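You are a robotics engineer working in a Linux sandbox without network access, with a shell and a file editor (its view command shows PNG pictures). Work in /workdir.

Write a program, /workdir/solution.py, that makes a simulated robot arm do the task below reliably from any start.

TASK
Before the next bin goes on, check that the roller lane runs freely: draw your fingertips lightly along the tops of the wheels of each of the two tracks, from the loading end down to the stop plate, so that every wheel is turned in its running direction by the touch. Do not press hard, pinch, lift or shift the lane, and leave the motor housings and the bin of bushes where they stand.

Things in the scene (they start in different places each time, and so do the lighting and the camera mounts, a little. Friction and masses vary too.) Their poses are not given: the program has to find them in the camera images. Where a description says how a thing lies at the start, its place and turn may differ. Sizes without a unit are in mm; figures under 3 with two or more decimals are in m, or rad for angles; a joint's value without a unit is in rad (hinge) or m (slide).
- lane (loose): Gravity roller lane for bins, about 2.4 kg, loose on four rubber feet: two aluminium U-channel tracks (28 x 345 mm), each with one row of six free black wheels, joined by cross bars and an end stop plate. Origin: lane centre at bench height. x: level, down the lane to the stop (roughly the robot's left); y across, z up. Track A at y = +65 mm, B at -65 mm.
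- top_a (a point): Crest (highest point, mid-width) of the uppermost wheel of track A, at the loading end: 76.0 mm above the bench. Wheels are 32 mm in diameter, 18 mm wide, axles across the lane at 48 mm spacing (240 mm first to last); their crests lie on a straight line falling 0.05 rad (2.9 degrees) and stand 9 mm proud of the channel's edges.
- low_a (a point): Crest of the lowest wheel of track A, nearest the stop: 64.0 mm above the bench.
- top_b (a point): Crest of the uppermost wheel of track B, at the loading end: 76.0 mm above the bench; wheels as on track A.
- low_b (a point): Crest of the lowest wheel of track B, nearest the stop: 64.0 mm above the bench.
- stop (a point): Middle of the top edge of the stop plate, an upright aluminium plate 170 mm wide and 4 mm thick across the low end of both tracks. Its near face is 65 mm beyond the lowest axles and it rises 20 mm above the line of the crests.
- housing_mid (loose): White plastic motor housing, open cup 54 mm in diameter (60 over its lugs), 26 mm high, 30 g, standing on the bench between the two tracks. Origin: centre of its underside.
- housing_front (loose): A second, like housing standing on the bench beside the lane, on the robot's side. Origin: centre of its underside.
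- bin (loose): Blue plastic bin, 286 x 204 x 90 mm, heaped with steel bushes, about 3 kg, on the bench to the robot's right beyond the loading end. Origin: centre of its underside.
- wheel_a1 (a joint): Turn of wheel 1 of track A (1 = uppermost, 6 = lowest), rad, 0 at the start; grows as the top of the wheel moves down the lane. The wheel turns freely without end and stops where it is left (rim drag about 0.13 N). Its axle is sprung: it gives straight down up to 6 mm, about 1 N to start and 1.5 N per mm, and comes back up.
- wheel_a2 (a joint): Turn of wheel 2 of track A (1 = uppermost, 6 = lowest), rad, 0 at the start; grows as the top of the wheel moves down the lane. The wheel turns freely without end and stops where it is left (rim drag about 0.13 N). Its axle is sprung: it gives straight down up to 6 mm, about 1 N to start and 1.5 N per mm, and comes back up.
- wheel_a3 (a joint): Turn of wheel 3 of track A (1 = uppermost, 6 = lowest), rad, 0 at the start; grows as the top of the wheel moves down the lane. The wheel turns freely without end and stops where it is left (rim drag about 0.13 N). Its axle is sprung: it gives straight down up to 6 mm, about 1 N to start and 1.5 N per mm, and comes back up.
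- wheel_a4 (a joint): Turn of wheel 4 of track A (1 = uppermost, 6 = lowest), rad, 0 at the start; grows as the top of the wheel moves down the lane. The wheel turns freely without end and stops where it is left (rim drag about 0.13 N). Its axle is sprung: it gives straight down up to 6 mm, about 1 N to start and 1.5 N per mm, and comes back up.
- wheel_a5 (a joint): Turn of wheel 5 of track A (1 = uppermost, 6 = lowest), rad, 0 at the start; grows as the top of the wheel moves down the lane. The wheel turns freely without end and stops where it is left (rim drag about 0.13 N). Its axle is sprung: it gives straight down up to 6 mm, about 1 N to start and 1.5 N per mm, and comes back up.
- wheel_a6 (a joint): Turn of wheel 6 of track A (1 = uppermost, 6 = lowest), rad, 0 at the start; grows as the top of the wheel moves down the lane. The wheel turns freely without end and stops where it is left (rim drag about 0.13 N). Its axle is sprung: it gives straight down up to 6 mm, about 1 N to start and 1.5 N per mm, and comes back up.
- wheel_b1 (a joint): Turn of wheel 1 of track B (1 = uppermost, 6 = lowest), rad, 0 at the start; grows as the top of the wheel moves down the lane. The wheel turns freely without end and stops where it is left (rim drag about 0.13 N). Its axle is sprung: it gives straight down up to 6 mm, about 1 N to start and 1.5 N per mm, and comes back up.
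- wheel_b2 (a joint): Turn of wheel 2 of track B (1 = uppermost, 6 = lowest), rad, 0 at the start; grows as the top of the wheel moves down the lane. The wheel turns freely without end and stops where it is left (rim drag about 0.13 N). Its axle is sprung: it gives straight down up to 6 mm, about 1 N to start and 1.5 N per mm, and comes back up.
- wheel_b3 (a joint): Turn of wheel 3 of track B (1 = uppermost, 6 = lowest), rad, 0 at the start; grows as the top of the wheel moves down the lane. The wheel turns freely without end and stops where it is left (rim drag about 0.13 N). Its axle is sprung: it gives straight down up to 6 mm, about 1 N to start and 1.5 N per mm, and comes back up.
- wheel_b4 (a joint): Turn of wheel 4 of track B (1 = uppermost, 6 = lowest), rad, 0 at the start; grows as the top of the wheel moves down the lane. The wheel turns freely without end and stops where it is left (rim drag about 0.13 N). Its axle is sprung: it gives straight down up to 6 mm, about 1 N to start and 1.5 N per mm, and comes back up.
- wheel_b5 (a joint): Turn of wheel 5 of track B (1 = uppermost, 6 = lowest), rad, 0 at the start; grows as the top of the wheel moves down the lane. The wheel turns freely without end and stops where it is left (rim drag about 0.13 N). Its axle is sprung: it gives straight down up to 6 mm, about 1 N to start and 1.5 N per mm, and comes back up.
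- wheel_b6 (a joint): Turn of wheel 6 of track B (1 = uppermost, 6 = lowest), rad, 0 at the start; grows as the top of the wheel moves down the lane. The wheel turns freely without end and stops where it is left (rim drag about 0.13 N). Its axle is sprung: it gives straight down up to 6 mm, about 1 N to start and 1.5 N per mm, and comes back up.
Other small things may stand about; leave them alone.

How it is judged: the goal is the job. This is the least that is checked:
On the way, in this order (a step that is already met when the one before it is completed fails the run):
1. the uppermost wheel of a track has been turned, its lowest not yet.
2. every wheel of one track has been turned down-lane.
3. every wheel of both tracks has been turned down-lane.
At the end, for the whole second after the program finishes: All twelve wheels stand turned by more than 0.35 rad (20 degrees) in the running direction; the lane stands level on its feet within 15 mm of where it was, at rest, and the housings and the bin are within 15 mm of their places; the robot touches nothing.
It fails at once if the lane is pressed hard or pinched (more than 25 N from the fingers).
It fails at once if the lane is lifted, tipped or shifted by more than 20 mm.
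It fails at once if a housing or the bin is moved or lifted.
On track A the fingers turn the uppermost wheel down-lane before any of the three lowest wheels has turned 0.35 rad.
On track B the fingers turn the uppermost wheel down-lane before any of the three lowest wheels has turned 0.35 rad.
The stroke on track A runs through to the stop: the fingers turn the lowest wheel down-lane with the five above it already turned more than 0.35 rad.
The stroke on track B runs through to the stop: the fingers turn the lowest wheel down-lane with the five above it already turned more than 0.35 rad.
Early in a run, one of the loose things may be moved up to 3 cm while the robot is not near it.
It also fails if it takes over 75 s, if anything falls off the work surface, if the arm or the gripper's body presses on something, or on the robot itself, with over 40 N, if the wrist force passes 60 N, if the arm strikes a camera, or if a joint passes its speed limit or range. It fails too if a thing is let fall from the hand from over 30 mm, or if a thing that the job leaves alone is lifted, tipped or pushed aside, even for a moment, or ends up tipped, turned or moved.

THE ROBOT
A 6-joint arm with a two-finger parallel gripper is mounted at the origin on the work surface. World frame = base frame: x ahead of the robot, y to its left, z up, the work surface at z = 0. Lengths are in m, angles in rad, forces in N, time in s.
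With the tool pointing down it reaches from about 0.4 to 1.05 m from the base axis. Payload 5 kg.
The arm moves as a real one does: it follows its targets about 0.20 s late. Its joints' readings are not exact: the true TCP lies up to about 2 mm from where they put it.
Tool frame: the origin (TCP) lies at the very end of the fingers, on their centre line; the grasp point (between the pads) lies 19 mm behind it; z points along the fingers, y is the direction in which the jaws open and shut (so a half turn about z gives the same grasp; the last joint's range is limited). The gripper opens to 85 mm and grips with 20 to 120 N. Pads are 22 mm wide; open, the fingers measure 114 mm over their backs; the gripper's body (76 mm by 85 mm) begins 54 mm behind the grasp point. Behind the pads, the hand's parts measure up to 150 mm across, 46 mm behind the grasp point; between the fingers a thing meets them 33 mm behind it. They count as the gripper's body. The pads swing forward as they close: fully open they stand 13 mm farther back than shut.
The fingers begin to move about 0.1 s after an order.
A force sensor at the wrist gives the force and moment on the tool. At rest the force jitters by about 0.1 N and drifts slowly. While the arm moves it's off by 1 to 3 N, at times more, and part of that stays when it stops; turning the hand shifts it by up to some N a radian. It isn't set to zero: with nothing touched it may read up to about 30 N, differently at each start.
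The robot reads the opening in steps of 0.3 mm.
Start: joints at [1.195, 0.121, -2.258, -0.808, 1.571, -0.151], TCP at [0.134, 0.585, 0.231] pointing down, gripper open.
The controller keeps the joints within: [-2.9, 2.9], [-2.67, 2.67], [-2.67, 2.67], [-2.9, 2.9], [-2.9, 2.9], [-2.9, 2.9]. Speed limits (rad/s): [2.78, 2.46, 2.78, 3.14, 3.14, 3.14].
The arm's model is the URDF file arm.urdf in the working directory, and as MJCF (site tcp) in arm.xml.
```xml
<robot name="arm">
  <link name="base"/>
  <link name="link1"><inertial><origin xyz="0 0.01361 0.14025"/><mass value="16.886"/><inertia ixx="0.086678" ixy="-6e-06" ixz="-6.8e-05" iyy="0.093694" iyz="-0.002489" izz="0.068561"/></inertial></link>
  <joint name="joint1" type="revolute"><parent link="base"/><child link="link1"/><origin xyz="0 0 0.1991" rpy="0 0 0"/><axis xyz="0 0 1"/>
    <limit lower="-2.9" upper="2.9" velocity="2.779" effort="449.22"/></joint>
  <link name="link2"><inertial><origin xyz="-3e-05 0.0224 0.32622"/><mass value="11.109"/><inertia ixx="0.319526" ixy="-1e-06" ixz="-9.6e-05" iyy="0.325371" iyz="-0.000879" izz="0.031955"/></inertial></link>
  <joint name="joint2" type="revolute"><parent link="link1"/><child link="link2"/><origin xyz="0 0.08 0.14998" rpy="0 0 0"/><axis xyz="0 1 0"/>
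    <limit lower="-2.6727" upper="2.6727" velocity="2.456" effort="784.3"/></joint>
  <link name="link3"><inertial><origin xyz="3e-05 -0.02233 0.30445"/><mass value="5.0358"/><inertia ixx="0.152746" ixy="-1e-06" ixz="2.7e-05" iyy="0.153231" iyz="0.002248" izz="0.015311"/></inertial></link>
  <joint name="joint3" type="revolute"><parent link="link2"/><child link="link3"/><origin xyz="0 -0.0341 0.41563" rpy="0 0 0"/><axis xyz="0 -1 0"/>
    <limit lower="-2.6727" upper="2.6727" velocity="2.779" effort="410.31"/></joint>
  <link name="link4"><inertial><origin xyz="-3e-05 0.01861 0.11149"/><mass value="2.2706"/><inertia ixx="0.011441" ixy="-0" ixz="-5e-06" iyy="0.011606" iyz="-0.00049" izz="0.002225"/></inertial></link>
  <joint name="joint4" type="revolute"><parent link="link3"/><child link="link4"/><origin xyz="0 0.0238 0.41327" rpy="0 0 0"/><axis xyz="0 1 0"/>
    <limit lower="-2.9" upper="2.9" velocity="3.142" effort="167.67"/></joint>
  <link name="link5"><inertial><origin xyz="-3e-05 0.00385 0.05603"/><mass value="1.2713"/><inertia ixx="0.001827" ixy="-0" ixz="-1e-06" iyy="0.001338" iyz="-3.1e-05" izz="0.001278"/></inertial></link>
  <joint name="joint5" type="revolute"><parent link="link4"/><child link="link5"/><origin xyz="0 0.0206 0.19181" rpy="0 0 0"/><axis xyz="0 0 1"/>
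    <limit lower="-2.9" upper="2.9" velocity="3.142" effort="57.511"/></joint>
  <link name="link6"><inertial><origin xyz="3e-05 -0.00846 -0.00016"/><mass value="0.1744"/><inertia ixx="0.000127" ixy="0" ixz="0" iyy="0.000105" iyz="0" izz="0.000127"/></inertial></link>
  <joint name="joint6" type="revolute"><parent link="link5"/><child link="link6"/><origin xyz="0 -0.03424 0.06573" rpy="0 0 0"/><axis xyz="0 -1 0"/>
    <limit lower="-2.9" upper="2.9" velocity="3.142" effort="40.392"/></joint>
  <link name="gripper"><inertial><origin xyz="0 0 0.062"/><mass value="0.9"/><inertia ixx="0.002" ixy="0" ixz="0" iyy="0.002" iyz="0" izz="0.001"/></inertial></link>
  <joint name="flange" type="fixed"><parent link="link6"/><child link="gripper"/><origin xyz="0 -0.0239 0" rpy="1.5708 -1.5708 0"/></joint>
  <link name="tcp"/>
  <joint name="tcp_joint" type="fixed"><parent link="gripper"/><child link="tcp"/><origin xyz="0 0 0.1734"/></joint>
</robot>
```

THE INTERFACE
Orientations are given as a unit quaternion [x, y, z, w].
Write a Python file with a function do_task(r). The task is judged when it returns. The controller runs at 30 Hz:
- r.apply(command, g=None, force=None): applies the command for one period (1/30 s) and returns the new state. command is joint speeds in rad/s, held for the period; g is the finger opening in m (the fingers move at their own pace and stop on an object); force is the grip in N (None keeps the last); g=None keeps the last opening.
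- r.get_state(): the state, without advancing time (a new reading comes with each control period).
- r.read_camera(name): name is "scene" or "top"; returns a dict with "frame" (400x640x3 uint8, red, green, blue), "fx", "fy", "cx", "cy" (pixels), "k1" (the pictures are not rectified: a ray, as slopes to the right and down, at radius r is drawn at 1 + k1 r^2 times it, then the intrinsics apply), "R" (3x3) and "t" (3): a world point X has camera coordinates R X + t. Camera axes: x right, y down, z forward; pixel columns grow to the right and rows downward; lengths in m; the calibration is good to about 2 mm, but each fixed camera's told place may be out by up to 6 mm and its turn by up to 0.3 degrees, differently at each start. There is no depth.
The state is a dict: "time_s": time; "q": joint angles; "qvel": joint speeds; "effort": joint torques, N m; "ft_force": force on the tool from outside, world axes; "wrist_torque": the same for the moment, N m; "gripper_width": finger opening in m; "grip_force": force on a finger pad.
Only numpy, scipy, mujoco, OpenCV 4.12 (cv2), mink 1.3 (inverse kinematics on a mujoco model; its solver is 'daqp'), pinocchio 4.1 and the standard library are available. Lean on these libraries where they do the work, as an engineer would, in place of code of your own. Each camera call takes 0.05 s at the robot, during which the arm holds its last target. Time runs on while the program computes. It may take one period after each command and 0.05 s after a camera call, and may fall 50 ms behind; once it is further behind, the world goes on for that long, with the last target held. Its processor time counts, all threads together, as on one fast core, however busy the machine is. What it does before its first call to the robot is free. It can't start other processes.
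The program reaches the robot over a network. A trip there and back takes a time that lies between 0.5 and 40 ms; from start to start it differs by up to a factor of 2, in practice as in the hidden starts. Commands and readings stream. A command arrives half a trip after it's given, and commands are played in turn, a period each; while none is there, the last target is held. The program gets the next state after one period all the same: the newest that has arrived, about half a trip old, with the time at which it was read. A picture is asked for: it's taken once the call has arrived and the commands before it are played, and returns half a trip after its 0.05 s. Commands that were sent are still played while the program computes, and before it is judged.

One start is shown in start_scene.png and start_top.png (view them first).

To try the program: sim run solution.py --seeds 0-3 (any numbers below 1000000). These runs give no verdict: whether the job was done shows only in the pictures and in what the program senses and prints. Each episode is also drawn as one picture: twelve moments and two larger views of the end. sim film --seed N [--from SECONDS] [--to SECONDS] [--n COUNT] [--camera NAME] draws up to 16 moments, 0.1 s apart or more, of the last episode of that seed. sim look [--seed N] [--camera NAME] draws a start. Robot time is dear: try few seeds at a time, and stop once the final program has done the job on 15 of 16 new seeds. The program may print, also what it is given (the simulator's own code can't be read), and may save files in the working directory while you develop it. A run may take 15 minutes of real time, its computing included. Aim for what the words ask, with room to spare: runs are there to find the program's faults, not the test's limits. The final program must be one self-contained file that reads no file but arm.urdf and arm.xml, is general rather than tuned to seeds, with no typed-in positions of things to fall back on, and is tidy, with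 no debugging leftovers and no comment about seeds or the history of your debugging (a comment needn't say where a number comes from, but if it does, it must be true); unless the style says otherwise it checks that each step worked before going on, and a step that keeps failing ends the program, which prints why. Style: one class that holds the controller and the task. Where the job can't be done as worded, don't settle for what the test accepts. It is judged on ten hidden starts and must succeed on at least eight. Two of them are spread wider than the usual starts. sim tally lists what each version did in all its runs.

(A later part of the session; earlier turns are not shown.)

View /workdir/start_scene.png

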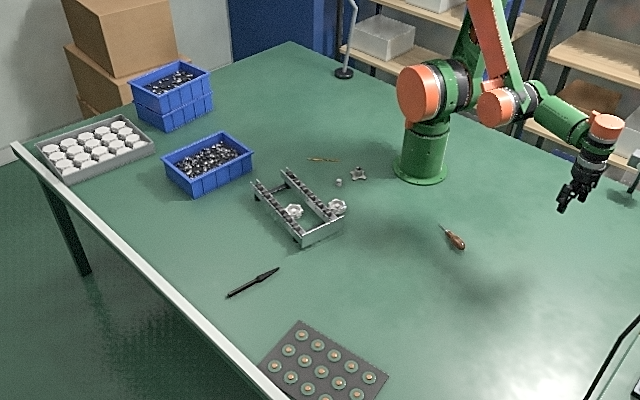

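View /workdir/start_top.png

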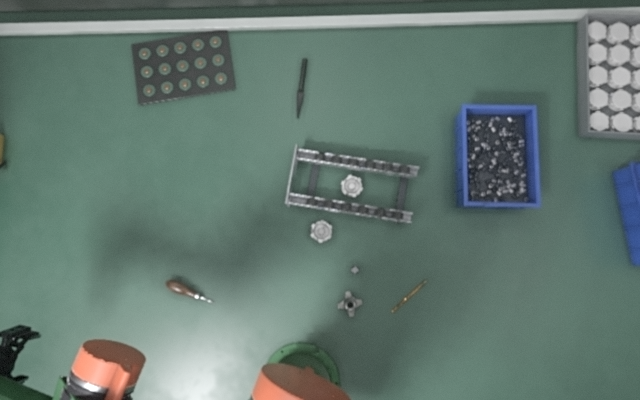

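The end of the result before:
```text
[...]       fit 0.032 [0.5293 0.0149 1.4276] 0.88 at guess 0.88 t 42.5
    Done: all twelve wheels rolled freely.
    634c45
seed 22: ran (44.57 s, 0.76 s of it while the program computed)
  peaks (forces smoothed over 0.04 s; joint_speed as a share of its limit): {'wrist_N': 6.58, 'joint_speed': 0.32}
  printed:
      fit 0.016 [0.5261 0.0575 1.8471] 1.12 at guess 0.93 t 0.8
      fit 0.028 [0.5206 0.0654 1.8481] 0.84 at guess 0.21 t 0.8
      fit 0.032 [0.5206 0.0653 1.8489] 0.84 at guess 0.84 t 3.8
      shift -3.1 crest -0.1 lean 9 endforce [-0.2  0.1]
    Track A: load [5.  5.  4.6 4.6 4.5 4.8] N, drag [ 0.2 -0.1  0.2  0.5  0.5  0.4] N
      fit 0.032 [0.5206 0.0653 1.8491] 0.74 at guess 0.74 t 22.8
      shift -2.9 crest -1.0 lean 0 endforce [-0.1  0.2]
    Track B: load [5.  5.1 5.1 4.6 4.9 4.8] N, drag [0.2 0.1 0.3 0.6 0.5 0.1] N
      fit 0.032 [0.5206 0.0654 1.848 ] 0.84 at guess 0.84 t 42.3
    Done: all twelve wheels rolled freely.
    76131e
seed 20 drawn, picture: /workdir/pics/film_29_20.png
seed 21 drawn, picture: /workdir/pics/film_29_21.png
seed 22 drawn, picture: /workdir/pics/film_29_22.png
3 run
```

```bash
cd /workdir; (cat solution.py; cat <<'E'
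_do=do_task
class _R:
    def __init__(s,r): s.r=r; s.n=0; s.apply=r.apply; s.get_state=r.get_state
    def read_camera(s,n):
        c=dict(s.r.read_camera(n)); s.n+=1
        if s.n<=6: c['t']=np.array(c['t'])+np.array(c['R'])@[0,.03,0]
        return c
def do_task(r): _do(_R(r))
E
) > dev_move.py; sim run dev_move.py --seeds 23; sim film --seed 21 --from 29 --to 40 --n 6 --camera scene; cat solution.py
```

```text
seed 23: ran (51.56 s, 1.31 s of it while the program computed)
  peaks (forces smoothed over 0.04 s; joint_speed as a share of its limit): {'wrist_N': 7.14, 'joint_speed': 0.32}
  printed:
    The lane is not where it was; looking again.
    Track A: load [4.5 5.  4.6 4.6 4.6 4.6] N, drag [0.4 0.4 0.2 0.1 0.3 0.1] N
    Track B: load [4.2 4.8 4.7 4.7 4.3 4.7] N, drag [ 0.  -0.   0.1  0.2  0.   0.6] N
    Done: all twelve wheels rolled freely.
seed 23 drawn, picture: /workdir/pics/film_30_23.png
1 run
picture: /workdir/pics/part_0_21.png
"""Check that a roller lane runs freely by stroking both rows of wheels with the shut fingertips.

The lane is found by fitting its drawing to both cameras. On each track the height of the
uppermost wheel is found by touch, the fingertips are drawn down the line of the crests, and
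the wrist force must show all six wheels giving way and rolling under them.

Lane coordinates: u runs level down the lane from the uppermost axles, v across it from its
centre line, h upward from the sloping line of the crests. A lane pose is (x, y, yaw) of the
middle of the twelve wheels.
"""
from itertools import chain

import cv2
import mink
import mujoco
import numpy as np
from scipy.ndimage import map_coordinates
from scipy.optimize import minimize
from scipy.spatial.transform import Rotation

DT = 1 / 30

# The lane (m).
PITCH = 0.048
WHEELS_U = PITCH * np.arange(6)
TRACKS_V = {"A": 0.065, "B": -0.065}
TOP_CREST_Z = 0.076
SLOPE = 0.05
TRACK_START_U = -0.040
TRACK_HALF_WIDTH = 0.014
EDGE_H = -0.009
STOP_U = 0.305
STOP_H = 0.020
STOP_HALF_WIDTH = 0.085
SPRING_PRELOAD = 1.0      # N
SPRING_RATE = 1500.0      # N/m

# The stroke (m, m/s, N).
HOVER_H = 0.060
PRESS_DEPTH = 0.0025      # of the 6 mm that an axle gives
RUN_IN_U = -0.035
RUN_OUT_U = 0.270
FINGER_HALF_THICKNESS = 0.0145
PAD_HALF_WIDTH = 0.011
END_U = STOP_U - FINGER_HALF_THICKNESS - 0.008
STROKE_SPEED = 0.04
PROBE_SPEED = 0.005
TOUCH_FORCE = 2.5
MIN_LOAD = 1.5            # a wheel under less is not counted as touched
MAX_DRAG = 1.5            # a wheel that drags more is not counted as rolling
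FORCE_LIMIT = 12.0

# Leans of the hand (across, along the track), in order of preference.
HAND_LEANS = np.radians([(lean, 0) for lean in range(0, 22, 3)] + [(lean, 12) for lean in range(0, 37, 3)])
ELBOW_LIMIT = 2.6         # rad
MIN_MATCH = 0.5           # a clear view of the lane scores about 1
LAST_START_TIME = 50.0    # s; a track begun later could not be finished in time


class LaneCheck:
    """The arm's controller and the task. A step that cannot be done raises RuntimeError."""

    def __init__(self, r):
        self.r = r
        model = mujoco.MjModel.from_xml_path("arm.xml")
        self.arm = mink.Configuration(model)
        self.limits = [mink.ConfigurationLimit(model)]
        self.reach = mink.FrameTask("tcp", "site", position_cost=1.0, orientation_cost=0.3)
        self.contrasts = self.lane_contrasts()
        self.lane = None          # lane pose from both cameras
        self.lane_in_scene = None  # lane pose from the scene camera alone
        self.hand = None          # orientation of the tool for the present track
        self.aim = None           # (u, v, h) that the fingertips were last sent to
        self.state = r.get_state()
        self.target = np.array(self.state["q"])
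        self.home = self.target.copy()

    # ------------------------------------------------------------------ vision

    @staticmethod
    def to_world(pose, points):
        """World positions of points (u, v, h) on a lane at the given pose."""
        u, v, h = np.moveaxis(np.asarray(points, float), -1, 0)
        along, c, s = u - WHEELS_U.mean(), np.cos(pose[2]), np.sin(pose[2])
        return np.stack([pose[0] + c * along - s * v, pose[1] + s * along + c * v,
                         TOP_CREST_Z - SLOPE * u + h], -1)

    @staticmethod
    def project(view, points):
        ray = points @ np.asarray(view["R"]).T + view["t"]
        slopes = ray[..., :2] / ray[..., 2:]
        slopes = slopes * (1 + view["k1"] * (slopes ** 2).sum(-1, keepdims=True))
        return slopes * [view["fx"], view["fy"]] + [view["cx"], view["cy"]]

    def look(self, camera):
        """A camera's calibration, with maps of brightness and of greyness against the green bench."""
        shots = [self.r.read_camera(camera) for _ in range(3)]
        rgb = np.mean([shot["frame"] for shot in shots], 0).astype(np.float32)
        rgb = cv2.GaussianBlur(rgb, (0, 0), 0.6)
        level = rgb.mean(-1) + 20
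        return dict(shots[0], bright=np.log(level), grey=-np.minimum(np.ptp(rgb, axis=-1) / level, 0.3))

    @staticmethod
    def lane_contrasts():
        """The lane's looks, as (map, weight, points where it is high, points where it is low)."""
        def grid(u, v, h):
            return np.stack(np.meshgrid(u, v, h), -1).reshape(-1, 3)

        def beside_tracks(*offsets):
            return [v + side * d for v in TRACKS_V.values() for d in offsets for side in (-1, 1)]

        length = np.arange(TRACK_START_U + 0.004, STOP_U - 0.02, 0.004)
        width = np.arange(-STOP_HALF_WIDTH + 0.003, STOP_HALF_WIDTH, 0.004)
        edge, plate, middle = TRACK_HALF_WIDTH - 0.001, STOP_U + 0.002, beside_tracks(0.003, 0.009)
        near_end = np.array([0.002, 0.005, 0.008])
        return [
            # the grey channels and their loading ends
            ("grey", 3.0, grid(length, middle, EDGE_H), grid(length, beside_tracks(0.019, 0.025), EDGE_H)),
            ("grey", 2.0, grid(TRACK_START_U + near_end, middle, EDGE_H),
             grid(TRACK_START_U - near_end, middle, EDGE_H)),
            # the channels' bright edges
            ("bright", 1.0, grid(length, beside_tracks(edge), EDGE_H),
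             grid(length, beside_tracks(edge - 0.007, edge + 0.007), EDGE_H)),
            # the top edge of the stop plate
            ("bright", 0.5, grid(plate, width, STOP_H), grid([plate - 0.007, plate + 0.007], width, STOP_H)),
            ("grey", 1.0, grid(plate, width, STOP_H), grid(plate + 0.008, width, STOP_H)),
        ]

    def match(self, view, pose):
        """How much the view looks like a lane at this pose."""
        def mean_at(name, points):
            pixels = self.project(view, self.to_world(pose, points))
            return map_coordinates(view[name], pixels.T[::-1], order=1, mode="nearest").mean()

        return sum(weight * (mean_at(name, high) - mean_at(name, low))
                   for name, weight, high, low in self.contrasts)

    def search(self, view):
        """Rough lane pose: slide its outline over a plan of the bench within the arm's reach."""
        cell = 0.004
        x, y = np.meshgrid(np.arange(0.1, 1.25, cell), np.arange(-0.8, 0.8, cell), indexing="ij")
        z = np.full_like(x, TOP_CREST_Z - SLOPE * WHEELS_U.mean() + EDGE_H)
        pixels = self.project(view, np.stack([x, y, z], -1)).astype(np.float32)
        plan = cv2.remap(view["grey"], pixels, None, cv2.INTER_LINEAR, borderMode=cv2.BORDER_REPLICATE)
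        plan -= cv2.GaussianBlur(plan, (0, 0), 5)
        half = 58
        dx, dy = cell * np.mgrid[-half:half + 1, -half:half + 1]
        found = []
        for yaw in np.radians(np.arange(0, 180, 2)):
            u = dx * np.cos(yaw) + dy * np.sin(yaw) + WHEELS_U.mean()
            v = np.abs(dy * np.cos(yaw) - dx * np.sin(yaw))
            tracks = (np.abs(v - TRACKS_V["A"]) < TRACK_HALF_WIDTH) & (u > TRACK_START_U) & (u < STOP_U)
            plate = (np.abs(u - STOP_U - 0.002) < cell) & (v < STOP_HALF_WIDTH)
            scores = cv2.matchTemplate(plan, (tracks | plate).astype(np.float32), cv2.TM_CCORR)
            i, j = np.unravel_index(scores.argmax(), scores.shape)
            found.append((scores[i, j], x[i + half, 0], y[0, j + half], yaw))
        return np.array(max(found)[1:])

    def refine(self, view, guess, reach):
        """The best lane pose within about `reach` of the guess, and how well it matches."""
        shifts = np.arange(-reach, reach + 1e-6, 0.004)
        start = max((guess + [a, b, 0] for a in shifts for b in shifts), key=lambda p: self.match(view, p))
        simplex = start + np.vstack([np.zeros(3), np.diag([0.002, 0.002, 0.015])])
        fit = minimize(lambda p: -self.match(view, p), start, method="Nelder-Mead",
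                       options={"initial_simplex": simplex, "xatol": 1e-4, "fatol": 1e-4})
        return fit.x, -fit.fun

    @staticmethod
    def information(view, pose):
        """Inverse covariance, from a camera's mounting error, of the place on the bench it sees."""
        ray = np.append(pose[:2], TOP_CREST_Z) + np.asarray(view["R"]).T @ view["t"]
        spread = np.hypot(0.006, np.radians(0.3) * np.linalg.norm(ray))
        slant = ray[:2] / ray[2]
        return np.linalg.inv(np.eye(2) + np.outer(slant, slant)) / spread ** 2

    def locate_lane(self):
        """Find the lane in both cameras, with the arm out of their way."""
        self.move_joints(self.home)
        for _ in range(3):
            # The scene camera looks first, so that lane_in_place notices any later move.
            scene, top = self.look("scene"), self.look("top")
            in_top, top_match = self.refine(top, self.search(top), 0.016)
            in_scene, scene_match = self.refine(scene, in_top, 0.028)
            if min(top_match, scene_match) > MIN_MATCH and abs(in_top[2] - in_scene[2]) < 0.04:
                a, b = self.information(top, in_top), self.information(scene, in_scene)
                place = np.linalg.solve(a + b, a @ in_top[:2] + b @ in_scene[:2])
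                self.lane = np.append(place, (in_top[2] + in_scene[2]) / 2)
                self.lane_in_scene = in_scene
                return
        raise RuntimeError("the cameras do not show the lane clearly")

    def lane_in_place(self):
        """Whether the scene camera, which sees past the arm, finds no clearly better place for the lane."""
        view = self.look("scene")
        _, best = self.refine(view, self.lane_in_scene, 0.032)
        return self.match(view, self.lane_in_scene) > max(best - 0.12, 0.8 * MIN_MATCH)

    # ------------------------------------------------------------------ motion

    def solve(self, point, hand, q, rounds):
        """Joint angles near q that put the fingertips at a lane point, or None if there are none."""
        self.arm.update(q)
        self.reach.set_target(mink.SE3.from_rotation_and_translation(
            mink.SO3.from_matrix(hand), self.to_world(self.lane, point)))
        for _ in range(rounds):
            step = mink.solve_ik(self.arm, [self.reach], 1.0, "daqp", damping=1e-6, limits=self.limits)
            self.arm.integrate_inplace(step / max(1.0, np.abs(step).max() / 0.2), 1.0)
            if np.linalg.norm(self.reach.compute_error(self.arm)) < 1e-5:
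                return self.arm.q
        return None

    def fingertips(self):
        """(u, v, h) of the fingertips by the joint readings."""
        self.arm.update(np.asarray(self.state["q"]))
        x, y, z = self.arm.get_transform_frame_to_world("tcp", "site").translation()
        dx, dy, c, s = x - self.lane[0], y - self.lane[1], np.cos(self.lane[2]), np.sin(self.lane[2])
        u = c * dx + s * dy + WHEELS_U.mean()
        return np.array([u, c * dy - s * dx, z - TOP_CREST_Z + SLOPE * u])

    def step(self, q):
        """Move the joint targets to q in one period, with the fingers shut."""
        self.state = self.r.apply((q - self.target) / DT, g=0.0, force=20.0)
        self.target = q

    def hold(self, seconds):
        """Keep the target, yielding after each period."""
        for _ in range(round(seconds / DT)):
            self.step(self.target)
            yield

    def settle(self):
        """Let the arm catch up with its target; returns the wrist force at rest."""
        return np.mean([self.state["ft_force"] for _ in self.hold(0.6)][-5:], 0)

    @staticmethod
    def progress(distance, speed, ramp):
        """Share of a move done after each period: steady speed between smooth ramps of `ramp` s."""
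        cruise = np.ones(int(distance / speed / DT) + 1)
        rate = np.convolve(cruise, np.hanning(round(ramp / DT) + 2)[1:-1])
        return np.cumsum(rate) / rate.sum()

    def move_joints(self, q):
        start = self.target
        for share in self.progress(np.abs(q - start).max(), 0.9, 0.8):
            self.step(start + share * (q - start))

    def glide(self, point, speed, ramp=0.4):
        """Move the fingertips straight to a lane point, yielding after each period."""
        start, point = self.aim, np.asarray(point)
        for share in self.progress(np.linalg.norm(point - start), speed, ramp):
            self.aim = start + share * (point - start)
            q = self.solve(self.aim, self.hand, self.target, 6)
            if q is None:
                raise RuntimeError("the stroke leaves the arm's reach")
            self.step(q)
            yield

    def move_to(self, point, speed=0.08, ramp=0.4):
        for _ in self.glide(point, speed, ramp):
            pass

    # -------------------------------------------------------------------- task

    def hover_over(self, track):
        """Bring the fingertips above a track's uppermost wheel, the pads' width across the track.

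        Close to the base the elbow cannot fold enough for an upright hand, so the hand leans
        about the line of the track, as little as it must, and at need along it as well.
        """
        yaw = self.lane[2]
        middle = self.to_world(self.lane, [WHEELS_U.mean(), TRACKS_V[track], 0])
        inward = np.sign(middle[0] * np.sin(yaw) - middle[1] * np.cos(yaw))
        outbound = np.sign(middle[0] * np.cos(yaw) + middle[1] * np.sin(yaw))
        for lean, tilt in HAND_LEANS:
            hand = (Rotation.from_euler("ZYX", [yaw, SLOPE + outbound * tilt, np.pi + inward * lean])
                    * Rotation.from_euler("z", np.pi / 2)).as_matrix()
            # A leaning pad touches with its outer corner, which is brought in over the tread.
            v = TRACKS_V[track] + (inward * PAD_HALF_WIDTH / 3 if lean else 0.0)
            hover = np.array([0.0, v, HOVER_H])
            path = [[u, v, h] for u in np.linspace(STOP_U, RUN_IN_U, 5) for h in (0.0, HOVER_H)]
            q = self.target
            for point in path + [hover]:
                q = self.solve(point, hand, q, 40)
                if q is None or abs(q[2]) > ELBOW_LIMIT:
                    break
            else:
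                self.move_joints(q)
                self.hand, self.aim = hand, hover
                return
        raise RuntimeError(f"track {track} is out of the arm's reach")

    def feel_crest(self):
        """Lower the fingertips onto the wheel below and lift them; returns h of its crest, or None."""
        u, v, _ = self.aim
        corner = PAD_HALF_WIDTH * abs(self.hand[2, 0])
        self.move_to([u, v, corner + 0.006])
        free = self.settle()
        for _ in self.glide([u, v, -0.007], PROBE_SPEED):
            if self.state["ft_force"][2] - free[2] > TOUCH_FORCE:
                break
        load, h = self.settle()[2] - free[2], self.aim[2]
        self.move_to([u, v, h + 0.010], 0.03)
        return h + (load - SPRING_PRELOAD) / SPRING_RATE if MIN_LOAD < load < FORCE_LIMIT else None

    def draw(self, end_u, free):
        """Draw the fingertips on to end_u; returns rows of (u, upward force, force against the motion)."""
        down_lane = np.array([np.cos(self.lane[2]), np.sin(self.lane[2]), -SLOPE])
        trace = []
        for _ in chain(self.glide([end_u, *self.aim[1:]], STROKE_SPEED), self.hold(0.2)):
            force = self.state["ft_force"] - free
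            if np.linalg.norm(force) > FORCE_LIMIT:
                self.move_to(self.aim + [-0.015, 0, 0.010], 0.2, ramp=0.1)
                return None
            trace.append([self.fingertips()[0], force[2], -force @ down_lane])
        return np.array(trace)

    def stroke(self, crest):
        """Stroke the track from before its first wheel to the stop plate.

        Returns the load and the drag felt on each wheel, or None if something blocked the way.
        """
        v = self.aim[1]
        self.move_to([RUN_IN_U, v, self.aim[2]])
        self.move_to([RUN_IN_U, v, crest - PRESS_DEPTH], 0.03)
        free = self.settle()
        trace = self.draw(RUN_OUT_U, free)
        if trace is None:
            return None
        # The phase of the wheels' bumps tells where along the lane they, and so the plate, really are.
        u, forces = trace[:, 0], trace[:, 1:]
        shift = np.angle(forces[:, 0] @ np.exp(2j * np.pi * u / PITCH)) * PITCH / (2 * np.pi)
        felt = []
        for distance in np.abs(u - shift - WHEELS_U[:, None]):
            on_wheel, in_gaps = distance < 0.006, np.abs(distance - PITCH / 2) < 0.005
            felt.append(np.median(forces[on_wheel], 0) - np.median(forces[in_gaps], 0))
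        load, drag = np.transpose(felt)
        if load.min() > MIN_LOAD:
            self.draw(END_U + shift, free)
        return load, drag

    def check_track(self, track):
        for _ in range(3):
            if self.state["time_s"] > LAST_START_TIME:
                raise RuntimeError(f"no time is left to stroke track {track}")
            self.hover_over(track)
            if not self.lane_in_place():
                print("The lane is not where it was; looking again.")
                self.locate_lane()
                continue
            crest = self.feel_crest()
            felt = None if crest is None else self.stroke(crest)
            self.move_to([self.aim[0] - 0.005, self.aim[1], HOVER_H])
            if felt is None:
                print(f"Track {track}:", "no wheel felt." if crest is None else "the stroke was blocked.")
                self.locate_lane()
                continue
            load, drag = felt
            print(f"Track {track}: load {load.round(1)} N, drag {drag.round(1)} N")
            rolled = (load > MIN_LOAD) & (drag < MAX_DRAG)
            if rolled.all():
                return
            print(f"Track {track}: wheels {np.flatnonzero(~rolled) + 1} were not felt to roll.")
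        raise RuntimeError(f"track {track} did not pass in three tries")

    def run(self):
        try:
            self.locate_lane()
            for track in TRACKS_V:
                self.check_track(track)
            self.move_joints(self.home)
            if not self.lane_in_place():
                raise RuntimeError("the lane is no longer seen in its place")
            print("Done: all twelve wheels rolled freely.")
        except RuntimeError as reason:
            print(f"Stopped: {reason}.")
        self.settle()


def do_task(r):
    LaneCheck(r).run()
```

View /workdir/pics/part_0_21.png

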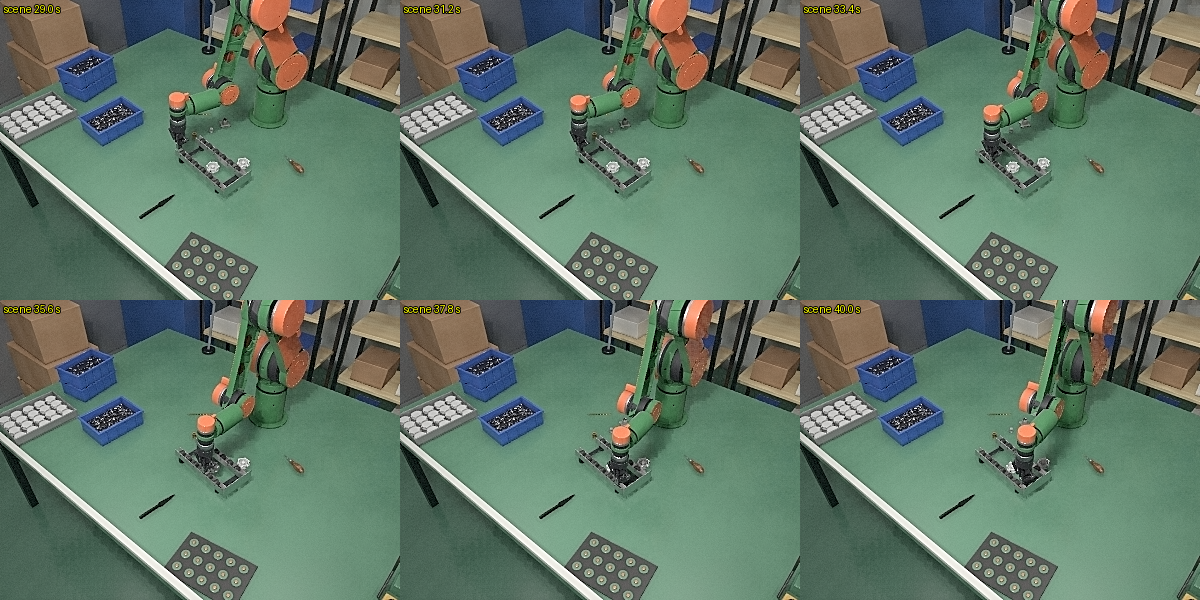

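```bash
cd /workdir; python3 - <<'E'
s=open('solution.py').read()
s=s.replace('''        if load.min() > MIN_LOAD:
            self.draw(END_U + shift, free)
''','''        if load.min() > MIN_LOAD and self.draw(END_U + shift, free) is None:
            return None
''')
s=s.replace("self.lane = None          #","self.lane = None           #").replace("self.hand = None          #","self.hand = None           #").replace("self.aim = None           #","self.aim = None            #")
s=s.replace("a track begun later could not be finished in time","a track begun later might not be finished in time")
open('solution.py','w').write(s)
E
sim run solution.py --seeds 100-103; sim run solution.py --seeds 104-107
```

```text
seed 100: ran (44.38 s, 0.88 s of it while the program computed)
  peaks (forces smoothed over 0.04 s; joint_speed as a share of its limit): {'wrist_N': 6.45, 'joint_speed': 0.32}
  printed:
    Track A: load [4.7 4.6 4.7 4.6 4.6 4.4] N, drag [ 0.2  0.  -0.1  0.3  0.1  0.4] N
    Track B: load [4.5 4.6 4.3 4.4 4.7 4.5] N, drag [-0.   0.3  0.1  0.3  0.2  0.2] N
    Done: all twelve wheels rolled freely.
seed 101: ran (45.12 s, 0.97 s of it while the program computed)
  peaks (forces smoothed over 0.04 s; joint_speed as a share of its limit): {'wrist_N': 6.72, 'joint_speed': 0.32}
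  printed:
    Track A: load [4.5 4.3 4.1 4.6 4.4 4.4] N, drag [-0.1  0.2 -0.1 -0.1  0.1  0.5] N
    Track B: load [5.  4.5 4.5 4.8 4.7 4.5] N, drag [0.5 0.4 0.4 0.1 0.1 0.3] N
    Done: all twelve wheels rolled freely.
seed 102: ran (44.45 s, 1.0 s of it while the program computed)
  peaks (forces smoothed over 0.04 s; joint_speed as a share of its limit): {'wrist_N': 4.93, 'joint_speed': 0.32}
  printed:
    Track A: load [4.5 4.9 4.7 4.5 4.4 4.5] N, drag [0.4 0.3 0.1 0.2 0.4 0.4] N
    Track B: load [4.7 4.6 4.5 4.1 4.7 4.4] N, drag [ 0.2  0.2  0.4  0.1 -0.2 -0.1] N
    Done: all twelve wheels rolled freely.
seed 103: ran (45.22 s, 0.94 s of it while the program computed)
  peaks (forces smoothed over 0.04 s; joint_speed as a share of its limit): {'wrist_N': 7.03, 'joint_speed': 0.32}
  printed:
    Track A: load [4.4 4.6 5.2 5.1 5.  4.8] N, drag [0.2 0.1 0.2 0.2 0.1 0.1] N
    Track B: load [5.4 4.7 5.5 5.  4.9 5.1] N, drag [ 0.3  0.  -0.1  0.3  0.2  0.1] N
    Done: all twelve wheels rolled freely.
seed 100 drawn, picture: /workdir/pics/film_34_100.png
seed 101 drawn, picture: /workdir/pics/film_34_101.png
seed 102 drawn, picture: /workdir/pics/film_34_102.png
seed 103 drawn, picture: /workdir/pics/film_34_103.png
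4 run
seed 104: ran (44.98 s, 0.83 s of it while the program computed)
  peaks (forces smoothed over 0.04 s; joint_speed as a share of its limit): {'wrist_N': 5.1, 'joint_speed': 0.32}
  printed:
    Track A: load [4.8 4.7 4.6 4.5 4.4 4.4] N, drag [0.1 0.1 0.1 0.4 0.1 0.2] N
    Track B: load [4.8 4.7 4.7 4.6 4.6 4.2] N, drag [-0.   0.3  0.1 -0.  -0.1  0.3] N
    Done: all twelve wheels rolled freely.
seed 105: ran (44.28 s, 0.67 s of it while the program computed)
  peaks (forces smoothed over 0.04 s; joint_speed as a share of its limit): {'wrist_N': 6.88, 'joint_speed': 0.32}
  printed:
    Track A: load [4.9 5.  4.7 4.4 4.4 4.5] N, drag [0.3 0.2 0.  0.3 0.5 0.4] N
    Track B: load [4.3 5.  4.6 4.8 4.7 4.7] N, drag [0.2 0.4 0.2 0.1 0.2 0.2] N
    Done: all twelve wheels rolled freely.
seed 106: ran (45.61 s, 0.77 s of it while the program computed)
  peaks (forces smoothed over 0.04 s; joint_speed as a share of its limit): {'wrist_N': 5.81, 'joint_speed': 0.32}
  printed:
    Track A: load [4.8 4.7 4.7 4.8 4.6 4.7] N, drag [0.2 0.2 0.1 0.3 0.2 0.3] N
    Track B: load [4.8 4.6 4.6 4.6 4.8 4.7] N, drag [ 0.3  0.3  0.1 -0.1  0.4  0.3] N
    Done: all twelve wheels rolled freely.
seed 107: ran (45.13 s, 0.76 s of it while the program computed)
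  peaks (forces smoothed over 0.04 s; joint_speed as a share of its limit): {'wrist_N': 5.08, 'joint_speed': 0.32}
  printed:
    Track A: load [4.4 4.3 4.5 4.7 4.5 4.6] N, drag [0.4 0.3 0.4 0.1 0.4 0.4] N
    Track B: load [4.5 4.7 4.8 4.9 4.5 4.3] N, drag [ 0.5  0.1 -0.   0.1  0.3  0.1] N
    Done: all twelve wheels rolled freely.
seed 104 drawn, picture: /workdir/pics/film_38_104.png
seed 105 drawn, picture: /workdir/pics/film_38_105.png
seed 106 drawn, picture: /workdir/pics/film_38_106.png
seed 107 drawn, picture: /workdir/pics/film_38_107.png
4 run
```

```bash
cd /workdir; sim run solution.py --seeds 108-111; sim run solution.py --seeds 112-115; sim tally
```

View /workdir/pics/film_34_103.png

```text
seed 108: ran (44.93 s, 0.92 s of it while the program computed)
  peaks (forces smoothed over 0.04 s; joint_speed as a share of its limit): {'wrist_N': 5.44, 'joint_speed': 0.32}
  printed:
    Track A: load [4.6 4.4 4.8 5.  4.7 4.5] N, drag [ 0.1  0.1 -0.1  0.3  0.2  0.1] N
    Track B: load [4.5 4.7 4.7 3.9 4.5 4.7] N, drag [ 0.2  0.1  0.3  0.1 -0.2  0. ] N
    Done: all twelve wheels rolled freely.
seed 109: ran (45.03 s, 0.95 s of it while the program computed)
  peaks (forces smoothed over 0.04 s; joint_speed as a share of its limit): {'wrist_N': 5.12, 'joint_speed': 0.32}
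  printed:
    Track A: load [4.4 4.  4.1 3.8 3.9 3.6] N, drag [0.2 0.3 0.1 0.2 0.2 0.4] N
    Track B: load [4.7 4.8 4.8 4.8 4.5 4.6] N, drag [0.4 0.  0.2 0.5 0.6 0.4] N
    Done: all twelve wheels rolled freely.
seed 110: ran (44.5 s, 1.1 s of it while the program computed)
  peaks (forces smoothed over 0.04 s; joint_speed as a share of its limit): {'wrist_N': 5.99, 'joint_speed': 0.32}
  printed:
    Track A: load [4.6 4.5 4.4 4.7 4.6 4.7] N, drag [ 0.1 -0.2  0.1  0.4  0.5  0.1] N
    Track B: load [5.3 4.5 4.9 4.9 4.8 4.9] N, drag [ 0.4  0.3 -0.  -0.1  0.2 -0. ] N
    Done: all twelve wheels rolled freely.
seed 111: ran (45.83 s, 1.18 s of it while the program computed)
  peaks (forces smoothed over 0.04 s; joint_speed as a share of its limit): {'wrist_N': 6.96, 'joint_speed': 0.32}
  printed:
    Track A: load [5.  5.  5.  5.3 5.1 5. ] N, drag [0.2 0.5 0.5 0.2 0.5 0.2] N
    Track B: load [4.9 4.5 4.8 4.8 4.7 4.5] N, drag [ 0.2  0.1 -0.   0.2  0.1  0.1] N
    Done: all twelve wheels rolled freely.
seed 108 drawn, picture: /workdir/pics/film_42_108.png
seed 109 drawn, picture: /workdir/pics/film_42_109.png
seed 110 drawn, picture: /workdir/pics/film_42_110.png
seed 111 drawn, picture: /workdir/pics/film_42_111.png
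4 run
seed 112: ran (44.94 s, 0.79 s of it while the program computed)
  peaks (forces smoothed over 0.04 s; joint_speed as a share of its limit): {'wrist_N': 4.81, 'joint_speed': 0.32}
  printed:
    Track A: load [4.4 4.4 4.3 4.4 4.1 3.9] N, drag [0.2 0.4 0.  0.2 0.3 0.4] N
    Track B: load [4.2 4.6 4.7 4.3 4.5 4.4] N, drag [ 0.4  0.2 -0.3  0.1  0.3 -0.1] N
    Done: all twelve wheels rolled freely.
seed 113: ran (44.58 s, 0.88 s of it while the program computed)
  peaks (forces smoothed over 0.04 s; joint_speed as a share of its limit): {'wrist_N': 6.98, 'joint_speed': 0.32}
  printed:
    Track A: load [4.9 4.8 4.8 4.8 4.4 5. ] N, drag [ 0.4  0.2  0.1  0.2  0.1 -0.2] N
    Track B: load [4.9 4.4 5.  4.3 4.7 4.8] N, drag [ 0.4  0.2  0.2  0.  -0.   0.3] N
    Done: all twelve wheels rolled freely.
seed 114: ran (44.98 s, 0.77 s of it while the program computed)
  peaks (forces smoothed over 0.04 s; joint_speed as a share of its limit): {'wrist_N': 4.99, 'joint_speed': 0.32}
  printed:
    Track A: load [4.8 4.7 4.8 4.8 4.7 5.1] N, drag [0.2 0.3 0.3 0.2 0.5 0.4] N
    Track B: load [4.7 4.5 4.5 4.9 4.9 4.7] N, drag [0.1 0.1 0.3 0.2 0.3 0.1] N
    Done: all twelve wheels rolled freely.
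seed 115: ran (45.06 s, 0.88 s of it while the program computed)
  peaks (forces smoothed over 0.04 s; joint_speed as a share of its limit): {'wrist_N': 7.47, 'joint_speed': 0.32}
  printed:
    Track A: load [4.5 4.6 4.6 4.9 5.1 4.8] N, drag [0.2 0.3 0.4 0.2 0.1 0.2] N
    Track B: load [4.5 4.7 4.8 4.7 5.5 4.9] N, drag [0.2 0.2 0.1 0.1 0.2 0.3] N
    Done: all twelve wheels rolled freely.
seed 112 drawn, picture: /workdir/pics/film_46_112.png
seed 113 drawn, picture: /workdir/pics/film_46_113.png
seed 114 drawn, picture: /workdir/pics/film_46_114.png
seed 115 drawn, picture: /workdir/pics/film_46_115.png
4 run
version 1, cap.py: 20 runs, on seeds 0-19; peak wrist force 0 N, highest fall 0 mm, largest shift of a thing to be left alone 0 mm
version 2, dev.py: 2 runs, on seeds 1-2; peak wrist force 4 N, highest fall 0 mm, largest shift of a thing to be left alone 0 mm
version 3, dev.py: 2 runs, on seeds 0-1; peak wrist force 6 N, highest fall 0 mm, largest shift of a thing to be left alone 0 mm
version 4, dev_lean.py: 1 runs, on seeds 5; peak wrist force 6 N, highest fall 0 mm, largest shift of a thing to be left alone 0 mm
version 5, dev_lean.py: 1 runs, on seeds 0; peak wrist force 6 N, highest fall 0 mm, largest shift of a thing to be left alone 0 mm
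version 6, dev.py: 3 runs, on seeds 20-22; peak wrist force 7 N, highest fall 0 mm, largest shift of a thing to be left alone 0 mm
version 7, dev_move.py: 1 runs, on seeds 23; peak wrist force 7 N, highest fall 0 mm, largest shift of a thing to be left alone 0 mm
version 8, solution.py as it stands: 16 runs, on seeds 100-115; peak wrist force 8 N, highest fall 0 mm, largest shift of a thing to be left alone 0 mm
```

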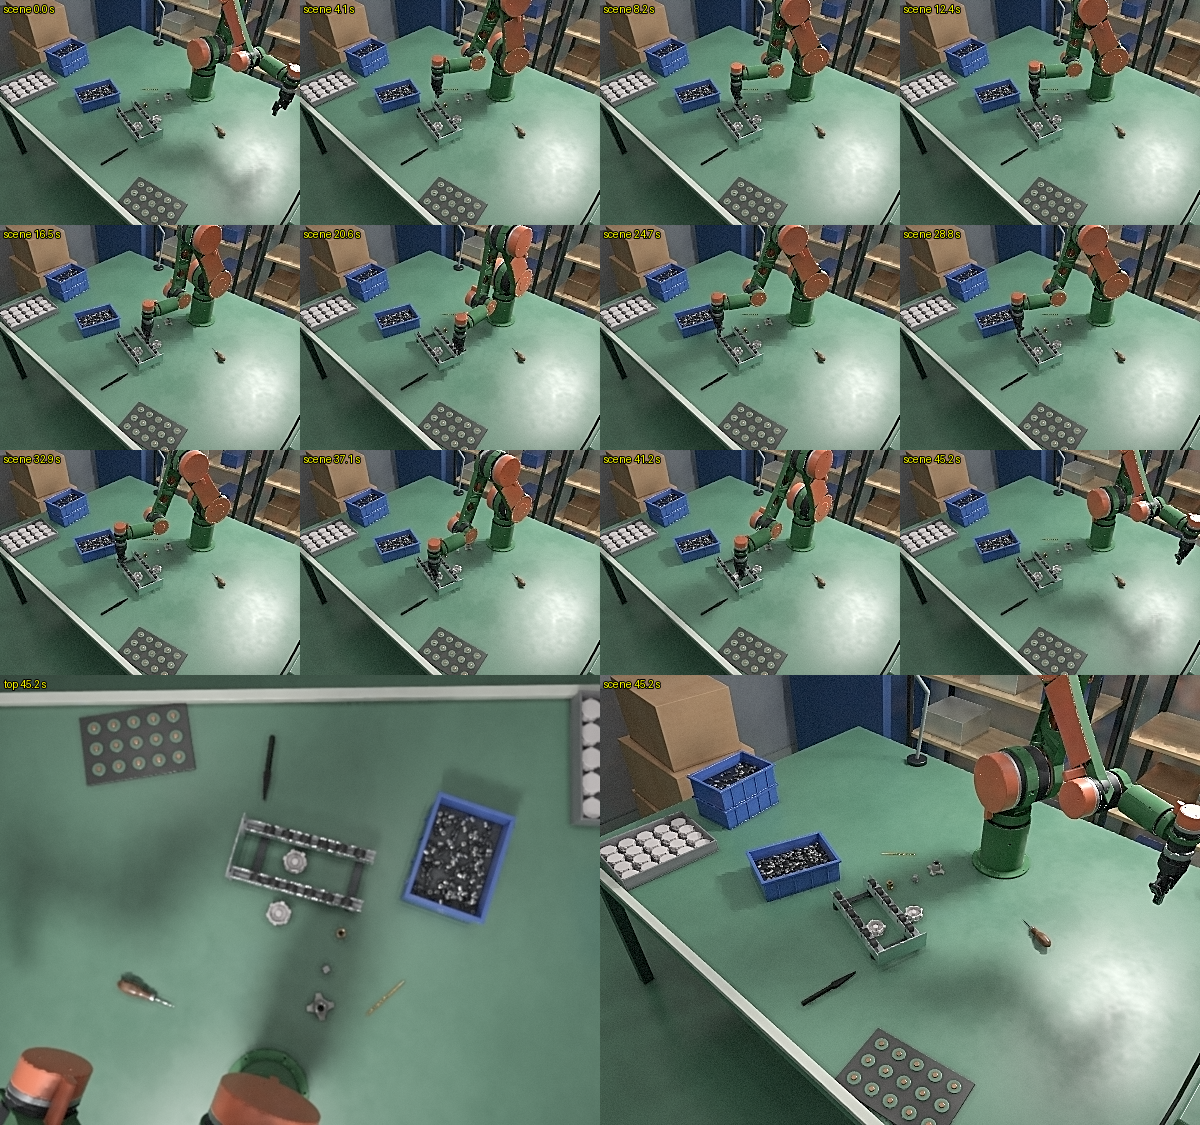

